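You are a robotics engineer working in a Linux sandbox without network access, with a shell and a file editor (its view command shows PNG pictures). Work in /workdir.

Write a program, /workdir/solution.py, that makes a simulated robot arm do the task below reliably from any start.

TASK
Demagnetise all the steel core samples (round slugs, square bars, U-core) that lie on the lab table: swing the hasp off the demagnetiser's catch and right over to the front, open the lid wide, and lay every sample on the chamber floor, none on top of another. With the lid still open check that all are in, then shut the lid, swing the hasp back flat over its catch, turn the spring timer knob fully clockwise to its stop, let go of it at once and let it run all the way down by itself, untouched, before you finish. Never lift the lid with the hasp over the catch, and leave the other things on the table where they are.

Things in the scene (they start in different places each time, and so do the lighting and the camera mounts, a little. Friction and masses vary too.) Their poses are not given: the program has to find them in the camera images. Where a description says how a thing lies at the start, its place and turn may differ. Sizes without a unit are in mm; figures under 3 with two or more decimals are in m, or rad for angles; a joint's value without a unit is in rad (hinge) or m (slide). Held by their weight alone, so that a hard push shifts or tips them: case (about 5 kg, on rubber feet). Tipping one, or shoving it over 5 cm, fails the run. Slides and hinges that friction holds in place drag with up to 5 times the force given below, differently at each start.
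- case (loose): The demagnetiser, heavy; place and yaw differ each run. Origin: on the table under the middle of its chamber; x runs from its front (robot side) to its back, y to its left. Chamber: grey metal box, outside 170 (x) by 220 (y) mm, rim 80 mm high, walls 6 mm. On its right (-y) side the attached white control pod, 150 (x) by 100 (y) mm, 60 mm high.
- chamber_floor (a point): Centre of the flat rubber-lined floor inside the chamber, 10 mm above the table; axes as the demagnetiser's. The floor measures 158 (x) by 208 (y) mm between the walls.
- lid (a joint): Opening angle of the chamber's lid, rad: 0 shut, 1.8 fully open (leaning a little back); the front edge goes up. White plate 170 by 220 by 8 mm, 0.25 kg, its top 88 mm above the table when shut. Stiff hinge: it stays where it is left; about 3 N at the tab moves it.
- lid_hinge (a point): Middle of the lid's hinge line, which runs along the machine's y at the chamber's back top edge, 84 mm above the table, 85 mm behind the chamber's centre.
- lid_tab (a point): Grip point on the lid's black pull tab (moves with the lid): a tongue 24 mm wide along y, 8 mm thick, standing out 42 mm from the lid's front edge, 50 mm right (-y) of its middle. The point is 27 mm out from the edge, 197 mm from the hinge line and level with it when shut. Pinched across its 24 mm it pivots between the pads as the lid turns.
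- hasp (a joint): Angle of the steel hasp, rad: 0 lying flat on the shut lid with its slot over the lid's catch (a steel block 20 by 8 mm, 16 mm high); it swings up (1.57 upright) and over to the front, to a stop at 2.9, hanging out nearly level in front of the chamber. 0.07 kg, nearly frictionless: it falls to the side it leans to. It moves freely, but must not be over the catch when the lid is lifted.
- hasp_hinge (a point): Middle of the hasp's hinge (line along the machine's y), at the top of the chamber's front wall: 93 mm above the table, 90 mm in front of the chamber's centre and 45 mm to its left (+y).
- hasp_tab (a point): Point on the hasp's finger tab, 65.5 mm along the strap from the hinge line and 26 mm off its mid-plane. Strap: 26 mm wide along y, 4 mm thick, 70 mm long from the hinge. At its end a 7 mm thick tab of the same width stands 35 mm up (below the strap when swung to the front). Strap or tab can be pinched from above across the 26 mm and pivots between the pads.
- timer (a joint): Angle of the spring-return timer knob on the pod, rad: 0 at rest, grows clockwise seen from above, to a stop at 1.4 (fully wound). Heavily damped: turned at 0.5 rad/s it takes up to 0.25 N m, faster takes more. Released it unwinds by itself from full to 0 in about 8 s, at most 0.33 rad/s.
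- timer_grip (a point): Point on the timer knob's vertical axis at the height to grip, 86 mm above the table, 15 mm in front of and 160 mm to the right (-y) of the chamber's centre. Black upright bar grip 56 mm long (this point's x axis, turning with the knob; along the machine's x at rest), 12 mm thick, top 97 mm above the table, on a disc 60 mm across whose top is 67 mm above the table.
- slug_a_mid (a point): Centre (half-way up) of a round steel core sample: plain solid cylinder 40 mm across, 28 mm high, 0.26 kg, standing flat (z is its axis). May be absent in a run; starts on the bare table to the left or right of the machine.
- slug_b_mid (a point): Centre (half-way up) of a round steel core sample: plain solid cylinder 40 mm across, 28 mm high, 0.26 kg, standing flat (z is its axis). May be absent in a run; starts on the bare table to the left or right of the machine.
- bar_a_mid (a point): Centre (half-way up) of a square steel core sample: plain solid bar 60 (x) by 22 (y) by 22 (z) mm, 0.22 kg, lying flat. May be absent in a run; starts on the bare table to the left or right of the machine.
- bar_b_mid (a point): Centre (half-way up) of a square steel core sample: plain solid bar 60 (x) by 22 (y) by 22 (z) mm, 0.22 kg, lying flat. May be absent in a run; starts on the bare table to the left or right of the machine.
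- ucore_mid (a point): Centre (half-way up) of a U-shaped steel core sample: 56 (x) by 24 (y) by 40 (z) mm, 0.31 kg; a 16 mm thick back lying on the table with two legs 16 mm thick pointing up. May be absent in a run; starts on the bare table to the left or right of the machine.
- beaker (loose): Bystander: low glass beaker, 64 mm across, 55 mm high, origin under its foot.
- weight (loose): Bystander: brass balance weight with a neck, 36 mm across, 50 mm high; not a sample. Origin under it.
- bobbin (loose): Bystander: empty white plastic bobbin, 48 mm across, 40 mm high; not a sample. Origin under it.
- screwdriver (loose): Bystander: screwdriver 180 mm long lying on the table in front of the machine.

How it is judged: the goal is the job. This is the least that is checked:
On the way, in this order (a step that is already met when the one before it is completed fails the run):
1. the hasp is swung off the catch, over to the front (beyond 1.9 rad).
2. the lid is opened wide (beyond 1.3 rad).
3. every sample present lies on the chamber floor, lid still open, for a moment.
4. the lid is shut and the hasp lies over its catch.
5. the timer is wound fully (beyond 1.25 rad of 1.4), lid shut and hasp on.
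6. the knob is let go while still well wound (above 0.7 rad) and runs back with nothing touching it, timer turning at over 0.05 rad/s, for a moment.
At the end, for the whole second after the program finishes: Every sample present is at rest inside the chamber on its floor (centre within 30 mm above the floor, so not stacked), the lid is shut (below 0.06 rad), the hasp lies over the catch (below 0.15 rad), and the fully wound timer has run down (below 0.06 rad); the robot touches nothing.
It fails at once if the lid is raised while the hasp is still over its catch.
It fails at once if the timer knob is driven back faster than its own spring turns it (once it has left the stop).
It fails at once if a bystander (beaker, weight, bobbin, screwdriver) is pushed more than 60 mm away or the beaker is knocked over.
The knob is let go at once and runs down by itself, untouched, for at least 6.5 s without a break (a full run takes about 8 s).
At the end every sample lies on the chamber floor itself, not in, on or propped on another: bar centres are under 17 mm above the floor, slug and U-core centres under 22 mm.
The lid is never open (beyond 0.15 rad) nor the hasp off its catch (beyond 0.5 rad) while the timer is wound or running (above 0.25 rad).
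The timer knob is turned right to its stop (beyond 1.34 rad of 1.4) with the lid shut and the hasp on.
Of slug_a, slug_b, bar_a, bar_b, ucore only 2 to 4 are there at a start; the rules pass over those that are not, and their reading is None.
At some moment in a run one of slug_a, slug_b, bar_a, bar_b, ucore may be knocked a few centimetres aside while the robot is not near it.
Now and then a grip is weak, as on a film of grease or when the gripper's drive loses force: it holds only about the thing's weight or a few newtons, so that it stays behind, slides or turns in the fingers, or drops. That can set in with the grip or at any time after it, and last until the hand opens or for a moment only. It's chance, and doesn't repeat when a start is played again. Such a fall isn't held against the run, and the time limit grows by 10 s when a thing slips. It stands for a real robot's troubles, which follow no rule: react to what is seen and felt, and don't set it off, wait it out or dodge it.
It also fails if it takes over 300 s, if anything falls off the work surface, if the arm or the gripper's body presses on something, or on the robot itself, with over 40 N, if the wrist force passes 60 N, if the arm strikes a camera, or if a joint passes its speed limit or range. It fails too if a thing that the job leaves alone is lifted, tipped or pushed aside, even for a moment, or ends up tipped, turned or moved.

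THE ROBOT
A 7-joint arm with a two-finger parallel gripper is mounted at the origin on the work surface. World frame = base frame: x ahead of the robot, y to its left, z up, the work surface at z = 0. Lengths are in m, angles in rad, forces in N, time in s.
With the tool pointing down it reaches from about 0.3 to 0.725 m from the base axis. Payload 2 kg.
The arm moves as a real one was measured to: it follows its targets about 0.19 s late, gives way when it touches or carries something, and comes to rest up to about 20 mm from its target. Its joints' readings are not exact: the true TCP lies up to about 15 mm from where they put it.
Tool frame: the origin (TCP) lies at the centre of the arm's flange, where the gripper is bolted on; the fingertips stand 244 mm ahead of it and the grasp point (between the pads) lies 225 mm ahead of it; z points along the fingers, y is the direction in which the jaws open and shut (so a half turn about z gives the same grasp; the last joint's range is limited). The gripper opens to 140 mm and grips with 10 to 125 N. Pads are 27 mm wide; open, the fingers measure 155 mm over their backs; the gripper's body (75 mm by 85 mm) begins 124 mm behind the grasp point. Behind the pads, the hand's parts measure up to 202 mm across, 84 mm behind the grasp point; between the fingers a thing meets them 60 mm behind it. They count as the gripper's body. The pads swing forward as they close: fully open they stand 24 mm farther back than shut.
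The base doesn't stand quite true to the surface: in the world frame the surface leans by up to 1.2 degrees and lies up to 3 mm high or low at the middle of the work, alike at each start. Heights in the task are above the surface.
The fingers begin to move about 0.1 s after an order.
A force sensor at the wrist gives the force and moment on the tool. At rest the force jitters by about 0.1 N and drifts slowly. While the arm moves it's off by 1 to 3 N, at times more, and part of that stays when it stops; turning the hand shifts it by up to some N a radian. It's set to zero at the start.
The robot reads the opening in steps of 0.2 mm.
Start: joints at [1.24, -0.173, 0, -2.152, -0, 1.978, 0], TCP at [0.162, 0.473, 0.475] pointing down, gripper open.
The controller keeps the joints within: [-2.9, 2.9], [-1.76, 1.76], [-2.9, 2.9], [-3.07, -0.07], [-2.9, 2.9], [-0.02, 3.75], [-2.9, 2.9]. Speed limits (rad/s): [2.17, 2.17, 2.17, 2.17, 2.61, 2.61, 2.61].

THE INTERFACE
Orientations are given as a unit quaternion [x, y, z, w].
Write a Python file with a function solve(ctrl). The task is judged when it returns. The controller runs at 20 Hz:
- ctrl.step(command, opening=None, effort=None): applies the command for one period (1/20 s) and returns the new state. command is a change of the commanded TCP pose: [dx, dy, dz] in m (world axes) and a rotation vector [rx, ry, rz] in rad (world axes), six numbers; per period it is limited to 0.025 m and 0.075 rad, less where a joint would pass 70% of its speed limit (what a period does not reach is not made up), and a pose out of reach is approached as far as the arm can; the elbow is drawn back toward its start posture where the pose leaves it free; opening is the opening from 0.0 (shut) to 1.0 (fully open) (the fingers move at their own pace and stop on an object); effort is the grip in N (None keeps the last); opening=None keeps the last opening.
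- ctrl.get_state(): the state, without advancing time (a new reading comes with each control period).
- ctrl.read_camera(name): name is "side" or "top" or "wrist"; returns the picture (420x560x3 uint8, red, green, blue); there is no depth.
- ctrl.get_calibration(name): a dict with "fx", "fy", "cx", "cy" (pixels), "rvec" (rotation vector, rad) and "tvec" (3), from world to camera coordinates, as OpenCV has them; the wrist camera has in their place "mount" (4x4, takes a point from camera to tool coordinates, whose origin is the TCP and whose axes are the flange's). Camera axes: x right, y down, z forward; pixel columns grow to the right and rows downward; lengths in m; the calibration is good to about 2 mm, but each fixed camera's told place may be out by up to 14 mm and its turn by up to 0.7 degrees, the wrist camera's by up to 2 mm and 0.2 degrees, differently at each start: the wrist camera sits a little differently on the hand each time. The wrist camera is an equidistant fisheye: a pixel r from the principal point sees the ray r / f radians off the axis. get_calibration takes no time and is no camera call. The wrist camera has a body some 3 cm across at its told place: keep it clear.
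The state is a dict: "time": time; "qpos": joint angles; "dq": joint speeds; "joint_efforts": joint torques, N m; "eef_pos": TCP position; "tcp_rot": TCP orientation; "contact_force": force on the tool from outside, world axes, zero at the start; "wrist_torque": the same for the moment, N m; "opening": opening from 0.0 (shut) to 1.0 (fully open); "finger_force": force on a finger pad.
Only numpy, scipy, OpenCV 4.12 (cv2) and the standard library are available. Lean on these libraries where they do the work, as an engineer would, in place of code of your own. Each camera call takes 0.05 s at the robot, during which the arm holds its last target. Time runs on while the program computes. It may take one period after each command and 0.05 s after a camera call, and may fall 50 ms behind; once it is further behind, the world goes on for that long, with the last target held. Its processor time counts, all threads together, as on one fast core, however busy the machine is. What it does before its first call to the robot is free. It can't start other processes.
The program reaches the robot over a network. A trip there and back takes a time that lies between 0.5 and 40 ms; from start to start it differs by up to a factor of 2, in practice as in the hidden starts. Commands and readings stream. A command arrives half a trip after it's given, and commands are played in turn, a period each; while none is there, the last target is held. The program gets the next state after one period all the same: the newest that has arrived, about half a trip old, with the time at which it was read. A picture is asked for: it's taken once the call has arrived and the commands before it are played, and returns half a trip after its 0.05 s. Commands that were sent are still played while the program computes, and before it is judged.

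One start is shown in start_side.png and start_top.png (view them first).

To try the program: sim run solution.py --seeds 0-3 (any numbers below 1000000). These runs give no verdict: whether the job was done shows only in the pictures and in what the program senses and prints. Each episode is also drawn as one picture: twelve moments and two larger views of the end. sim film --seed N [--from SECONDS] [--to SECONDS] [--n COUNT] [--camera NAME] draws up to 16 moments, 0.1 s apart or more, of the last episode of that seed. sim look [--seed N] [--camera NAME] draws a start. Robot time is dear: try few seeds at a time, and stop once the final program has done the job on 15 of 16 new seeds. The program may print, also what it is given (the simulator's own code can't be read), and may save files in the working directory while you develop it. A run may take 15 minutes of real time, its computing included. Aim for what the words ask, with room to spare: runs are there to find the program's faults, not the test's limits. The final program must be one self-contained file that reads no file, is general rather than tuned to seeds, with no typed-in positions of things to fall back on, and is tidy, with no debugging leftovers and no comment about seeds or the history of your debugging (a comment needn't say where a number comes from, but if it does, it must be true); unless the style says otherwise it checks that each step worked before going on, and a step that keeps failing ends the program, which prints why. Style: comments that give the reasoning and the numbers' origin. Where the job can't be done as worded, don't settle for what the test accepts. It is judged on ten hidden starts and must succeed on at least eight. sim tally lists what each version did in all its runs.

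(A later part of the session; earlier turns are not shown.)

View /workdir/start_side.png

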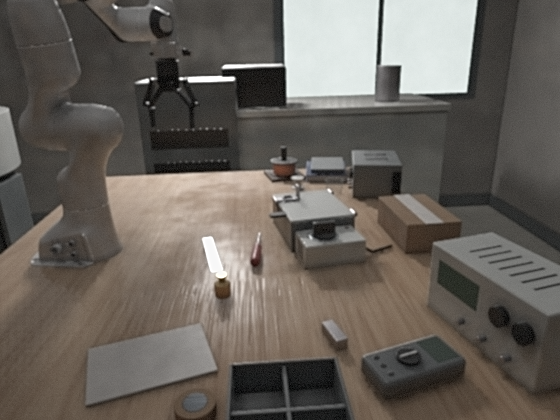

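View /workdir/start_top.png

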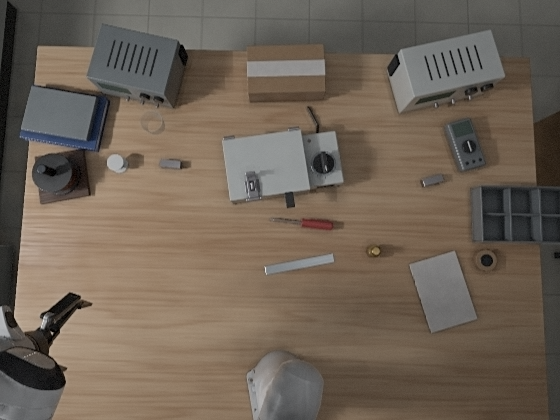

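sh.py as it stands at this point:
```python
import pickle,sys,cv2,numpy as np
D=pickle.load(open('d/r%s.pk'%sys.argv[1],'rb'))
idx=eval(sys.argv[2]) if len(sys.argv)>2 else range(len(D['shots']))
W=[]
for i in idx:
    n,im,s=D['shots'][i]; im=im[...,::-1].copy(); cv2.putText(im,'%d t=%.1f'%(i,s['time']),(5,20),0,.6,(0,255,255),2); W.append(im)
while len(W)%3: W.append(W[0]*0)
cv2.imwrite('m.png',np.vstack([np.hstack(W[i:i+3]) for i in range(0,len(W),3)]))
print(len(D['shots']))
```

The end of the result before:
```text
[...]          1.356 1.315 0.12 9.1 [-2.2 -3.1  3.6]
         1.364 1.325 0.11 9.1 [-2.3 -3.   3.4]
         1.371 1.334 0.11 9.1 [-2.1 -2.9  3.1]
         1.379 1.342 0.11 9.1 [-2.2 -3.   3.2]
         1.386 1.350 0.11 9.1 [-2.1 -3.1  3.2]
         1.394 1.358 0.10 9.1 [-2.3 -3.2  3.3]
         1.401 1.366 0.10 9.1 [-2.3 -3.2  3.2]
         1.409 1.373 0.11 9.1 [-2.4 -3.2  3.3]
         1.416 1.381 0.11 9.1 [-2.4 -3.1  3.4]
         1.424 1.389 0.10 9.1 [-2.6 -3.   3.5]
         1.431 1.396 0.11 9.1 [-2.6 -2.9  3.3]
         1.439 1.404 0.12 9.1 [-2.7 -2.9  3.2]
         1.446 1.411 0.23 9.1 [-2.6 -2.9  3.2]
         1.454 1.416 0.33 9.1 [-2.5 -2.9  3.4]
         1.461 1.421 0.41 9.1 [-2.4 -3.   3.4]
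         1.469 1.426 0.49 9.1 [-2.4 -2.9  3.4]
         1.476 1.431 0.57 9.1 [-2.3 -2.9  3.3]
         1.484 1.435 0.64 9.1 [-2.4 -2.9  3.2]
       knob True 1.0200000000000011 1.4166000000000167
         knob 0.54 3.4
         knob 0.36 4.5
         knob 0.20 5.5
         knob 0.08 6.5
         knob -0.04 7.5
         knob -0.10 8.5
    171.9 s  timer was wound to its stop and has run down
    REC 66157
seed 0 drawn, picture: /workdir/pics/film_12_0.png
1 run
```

```bash
cd /workdir; python3 -c "
import pickle,numpy as np
from scipy.spatial.transform import Rotation as R
np.set_printoptions(precision=1,suppress=True,linewidth=200)
D=pickle.load(open('d/r66157.pk','rb'))
print([(i,round(s['time'])) for i,(n,im,s) in enumerate(D['shots'])])
for g,t,s,n,o in D['log'][::2]:
  if 92<s['time']<95.5 or 54.5<s['time']<57.5: print('%.2f'%s['time'],n,(s['eef_pos']+R.from_quat(s['tcp_rot']).apply([0,0,.244]))*1e3,s['contact_force'],round(s['opening']*140,1),round(s['finger_force'],1))
"; python3 sh.py 66157 '[5,6,11,12,15,18,21,27,28,30,31,36]'; sim film --seed 0 --from 50 --to 59 --n 12 --camera wrist
```

View /workdir/m.png

```text
[(0, 0), (1, 2), (2, 4), (3, 6), (4, 8), (5, 18), (6, 30), (7, 32), (8, 36), (9, 37), (10, 40), (11, 42), (12, 58), (13, 61), (14, 63), (15, 78), (16, 81), (17, 83), (18, 97), (19, 99), (20, 101), (21, 116), (22, 118), (23, 120), (24, 124), (25, 126), (26, 129), (27, 143), (28, 153), (29, 155), (30, 163), (31, 165), (32, 166), (33, 167), (34, 168), (35, 169), (36, 170)]
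54.60 lower [573.4 -85.7  32.8] [ 2.  -2.7 -3.4] 37.4 50.4
54.70 lower [573.7 -85.9  31.7] [ 2.  -2.6 -3.1] 37.4 50.4
54.80 lower [573.9 -86.1  30.9] [ 1.9 -2.6 -2.9] 37.4 50.4
54.90 lower [574.1 -86.2  29.8] [ 1.9 -2.3 -2.9] 37.4 50.4
55.00 lower [574.  -86.2  27.9] [ 1.6 -2.4 -3.1] 37.4 50.4
55.10 lower [573.8 -86.2  25.4] [ 1.9 -2.7 -3.3] 37.4 50.4
55.20 lower [573.5 -86.1  22.5] [ 2.  -2.5 -3.2] 37.4 50.4
55.30 lower [573.5 -86.1  20.3] [-0.9 -1.9  2.2] 37.4 50.8
55.40 lower [573.5 -86.1  20.3] [ 0.2 -2.   3.4] 37.4 50.9
55.50 wait [573.5 -86.   20.3] [-0.  -2.   4.7] 37.4 51.0
55.60 wait [573.7 -86.   20.7] [ 1.7 -2.5 -0.4] 49.7 0.0
55.70 wait [574.2 -86.2  21.7] [ 2.1 -2.8  0. ] 49.9 0.0
55.80 wait [574.7 -86.5  22.6] [ 1.8 -2.7 -0.1] 49.9 0.0
55.90 move [574.8 -86.7  22.9] [ 2.  -2.5 -0.1] 49.9 0.0
56.00 move [574.8 -86.7  23. ] [ 2.  -2.8 -0.1] 49.9 0.0
56.10 move [575.2 -86.7  23.7] [ 2.1 -2.7 -0.6] 49.9 0.0
56.20 move [575.2 -86.   25.9] [ 1.8 -3.  -1.3] 49.9 0.0
56.30 move [574.7 -84.9  30.9] [ 1.7 -2.6 -1.4] 49.9 0.0
56.40 move [575.1 -84.6  38.4] [ 2.1 -2.5 -0.3] 49.9 0.0
56.50 move [576.  -84.6  46.3] [ 2.3 -2.9  0.3] 49.9 0.0
56.60 move [576.5 -84.9  52.3] [ 2.4 -2.4  0.3] 49.9 0.0
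56.70 move [576.  -85.4  55.6] [ 2.  -2.1  0.2] 49.9 0.0
56.80 move [574.9 -85.7  58.7] [ 1.6 -3.  -0.9] 49.9 0.0
56.90 move [574.  -86.2  65.3] [ 2.1 -2.6 -0.8] 49.9 0.0
57.00 move [573.7 -86.6  78.2] [ 0.8 -2.5 -0.9] 49.9 0.0
57.10 move [574.3 -86.9  97.4] [ 1.8 -2.5 -1.4] 49.9 0.0
57.20 move [574.9 -87.  120.1] [ 2.  -2.7 -0.3] 49.9 0.0
57.30 move [575.2 -86.8 141.8] [ 2.  -3.8  1.6] 49.9 0.0
57.40 move [574.8 -86.4 158.1] [ 2.1 -2.4  0.9] 49.9 0.0
92.08 settle [ 563.7 -153.7  138.3] [ 2.4 -2.3 -2.7] 37.4 49.7
92.18 settle [ 564.1 -151.9  138.2] [ 2.2 -1.8 -2.7] 37.4 49.7
92.28 settle [ 564.2 -152.   138.5] [ 2.4 -2.  -2.5] 37.4 49.7
92.38 settle [ 563.8 -153.2  139.2] [ 2.  -1.9 -2.7] 37.4 49.7
92.48 settle [ 563.1 -154.8  139.8] [ 2.3 -2.7 -2.8] 37.4 49.7
92.58 settle [ 562.3 -156.1  140.4] [ 2.1 -2.7 -2.2] 37.4 49.7
92.68 settle [ 561.3 -157.6  140.8] [ 2.2 -2.5 -2.4] 37.4 49.7
92.78 lower [ 560.3 -158.4  141. ] [ 2.2 -2.5 -2.6] 37.4 49.7
92.88 lower [ 559.5 -158.6  140.8] [ 2.4 -2.9 -1.8] 37.4 49.7
92.98 lower [ 558.6 -157.8  138.1] [ 1.9 -2.8 -1.4] 37.4 49.7
93.08 lower [ 557.6 -157.1  132.4] [ 2.1 -3.  -1.8] 37.4 49.7
93.18 lower [ 556.9 -156.7  124.2] [ 2.4 -2.7 -2.4] 37.4 49.7
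93.28 lower [ 556.6 -156.5  114.8] [ 2.1 -2.2 -2. ] 37.4 49.7
93.38 lower [ 556.6 -156.7  104.9] [ 1.6 -2.6 -2.6] 37.4 49.7
93.48 lower [ 556.9 -157.1   95.4] [ 2.2 -2.4 -2.5] 37.4 49.7
93.58 lower [ 557.3 -157.6   86.4] [ 1.6 -2.7 -2.6] 37.4 49.7
93.68 lower [ 557.8 -157.9   78. ] [ 2.  -2.9 -2.6] 37.4 49.7
93.78 lower [ 558.3 -158.2   70.1] [ 2.5 -2.8 -2.3] 37.4 49.7
93.88 lower [ 558.7 -158.3   62.4] [ 2.3 -2.7 -2.5] 37.4 49.7
93.98 lower [ 558.9 -158.2   54.8] [ 2.  -2.6 -2.3] 37.4 49.7
94.08 lower [ 561.8 -158.9   49.9] [ 2.2 -3.3  3. ] 37.4 49.7
94.18 lower [ 564.7 -159.6   49.5] [ 1.2 -2.7  3.6] 37.4 49.7
94.28 wait [ 565.8 -159.6   49.2] [ 1.2 -2.5  4.9] 37.4 49.7
94.38 wait [ 565.  -159.2   49.9] [ 2.3 -2.7  0.8] 49.7 0.0
94.48 wait [ 563.5 -158.2   50.3] [ 1.8 -2.4  0.3] 49.9 0.0
94.58 wait [ 563.2 -157.6   50.3] [ 1.8 -2.6  0.4] 49.9 0.0
94.68 move [ 563.2 -157.4   50.3] [ 1.8 -2.3  0.3] 49.9 0.0
94.78 move [ 562.9 -157.1   50.4] [ 2.  -2.3 -0.2] 49.9 0.0
94.88 move [ 561.9 -156.6   51.1] [ 2.2 -2.1 -0.2] 49.9 0.0
94.98 move [ 560.8 -156.    53.7] [ 2.1 -2.8 -0.7] 49.9 0.0
95.08 move [ 560.5 -155.8   59.3] [ 1.5 -2.4 -1.2] 49.9 0.0
95.18 move [ 561.  -155.9   67.4] [ 1.9 -1.8 -0.2] 49.9 0.0
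95.28 move [ 561.4 -156.2   75.3] [ 1.4 -3.   0.1] 49.9 0.0
95.38 move [ 561.3 -156.7   81.2] [ 1.8 -2.7  0.1] 49.9 0.0
95.48 move [ 560.5 -157.2   84.5] [ 2.  -2.5 -0.2] 49.9 0.0
37
picture: /workdir/pics/part_0_0.png
```

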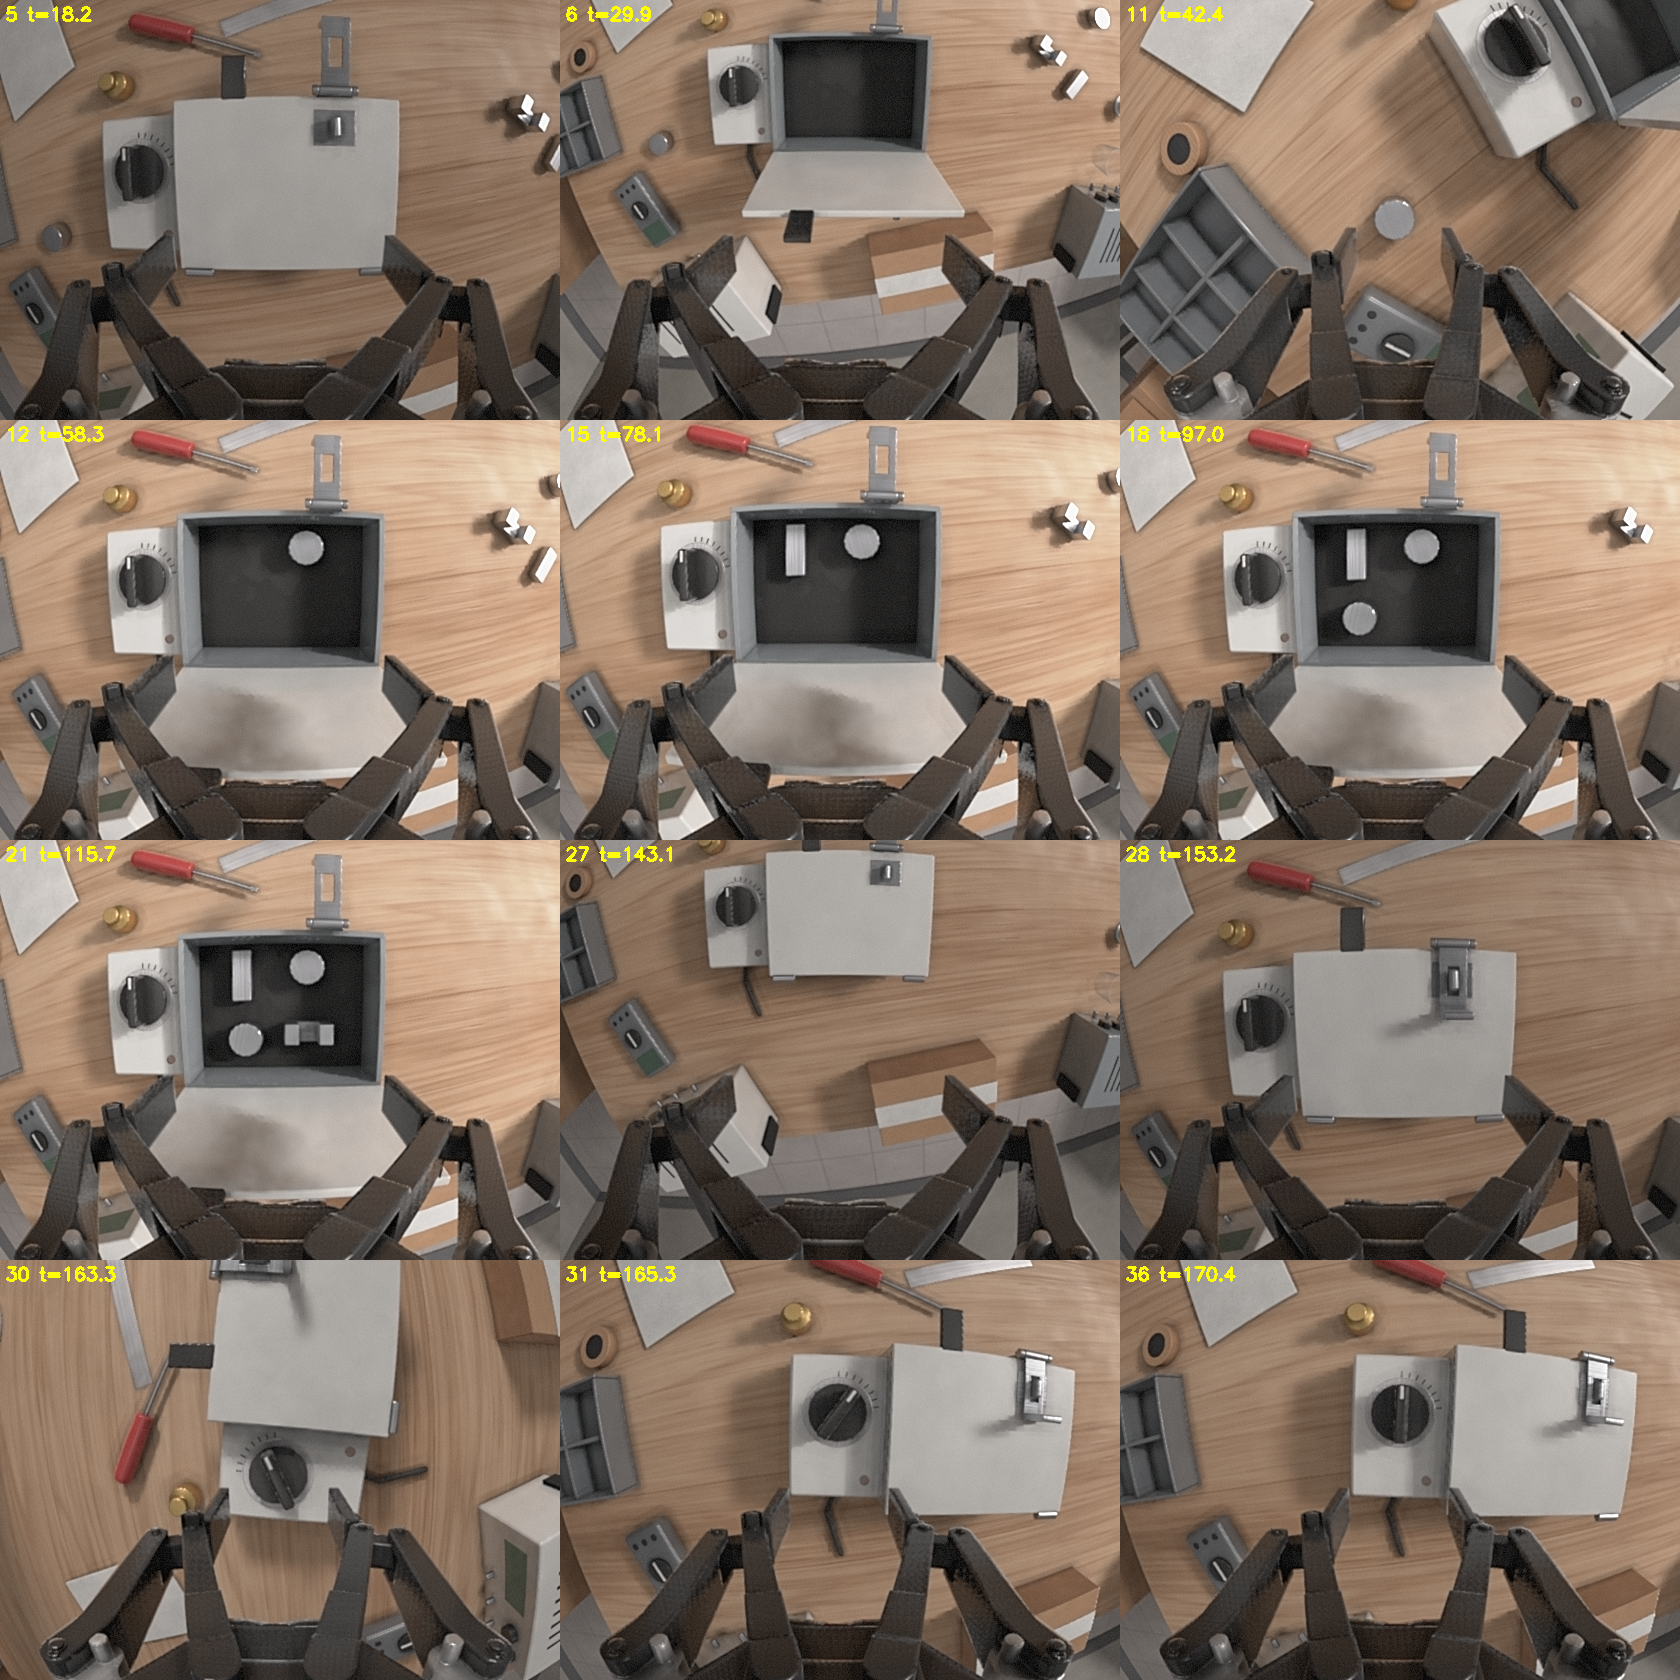

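View /workdir/pics/part_0_0.png

```bash
cd /workdir; cat > t7.py <<'E'
import pickle,time
DEBUG=0
exec(open('all.py').read())
np.set_printoptions(precision=3,suppress=True,linewidth=200)
D=pickle.load(open(f'd/r66157.pk','rb'));V=[View(im,D['cal'][n],s) for n,im,s in D['shots']]
m=spot_machine(V[0]);m=fit_level(V[3],m,.04);a=fit_edges(V[3:4],m,SHUT_EDGES);m=fit_edges(V[3:5],a,SHUT_EDGES)
out=[]
for i in (6,7,21,26):
    v=V[i];p=fit_edges([v],m,OPEN_EDGES,(4,3,2),True);print(i,p.origin-m.origin,p.yaw-m.yaw)
    im=cv2.resize(v.image[...,::-1],None,fx=3,fy=3,interpolation=cv2.INTER_CUBIC)
    for ang,c in((1.62,(0,0,255)),(1.72,(0,255,0))):
      E=np.concatenate([along((-.17,-.11,z),(-.17,.11,z)) for z in(-.004,.004)]+[along((-.212,-.062,z),(-.212,-.038,z)) for z in(-.004,.004)])
      for u in v.project(LID.frame(p,ang).world(E[:,0])): cv2.circle(im,tuple(np.int32((u+.5)*3)),1,c,-1)
    out.append(im[(250 if i==6 else 660):][:600,420:1260])
cv2.imwrite('m.png',np.vstack([np.hstack(out[:2]),np.hstack(out[2:])]))
E
python3 t7.py; sim film --seed 0 --from 93.5 --to 94.6 --n 2 --camera side
```

View /workdir/m.png

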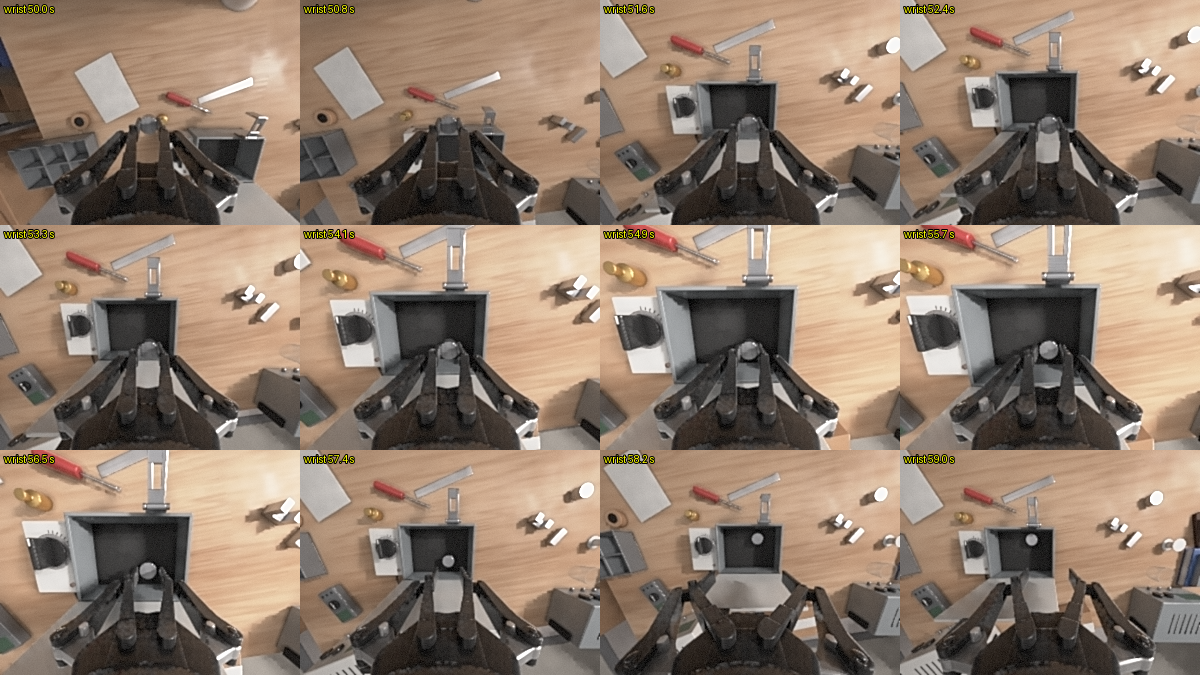

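```text
6 [ 0.001 -0.001  0.   ] -0.0023228581651970337
7 [-0.    -0.001  0.   ] 8.048833792895227e-05
21 [-0.    -0.001  0.   ] 0.0020938643595078132
26 [ 0.    -0.001  0.   ] -0.0007389228204884302
picture: /workdir/pics/part_1_0.png
```

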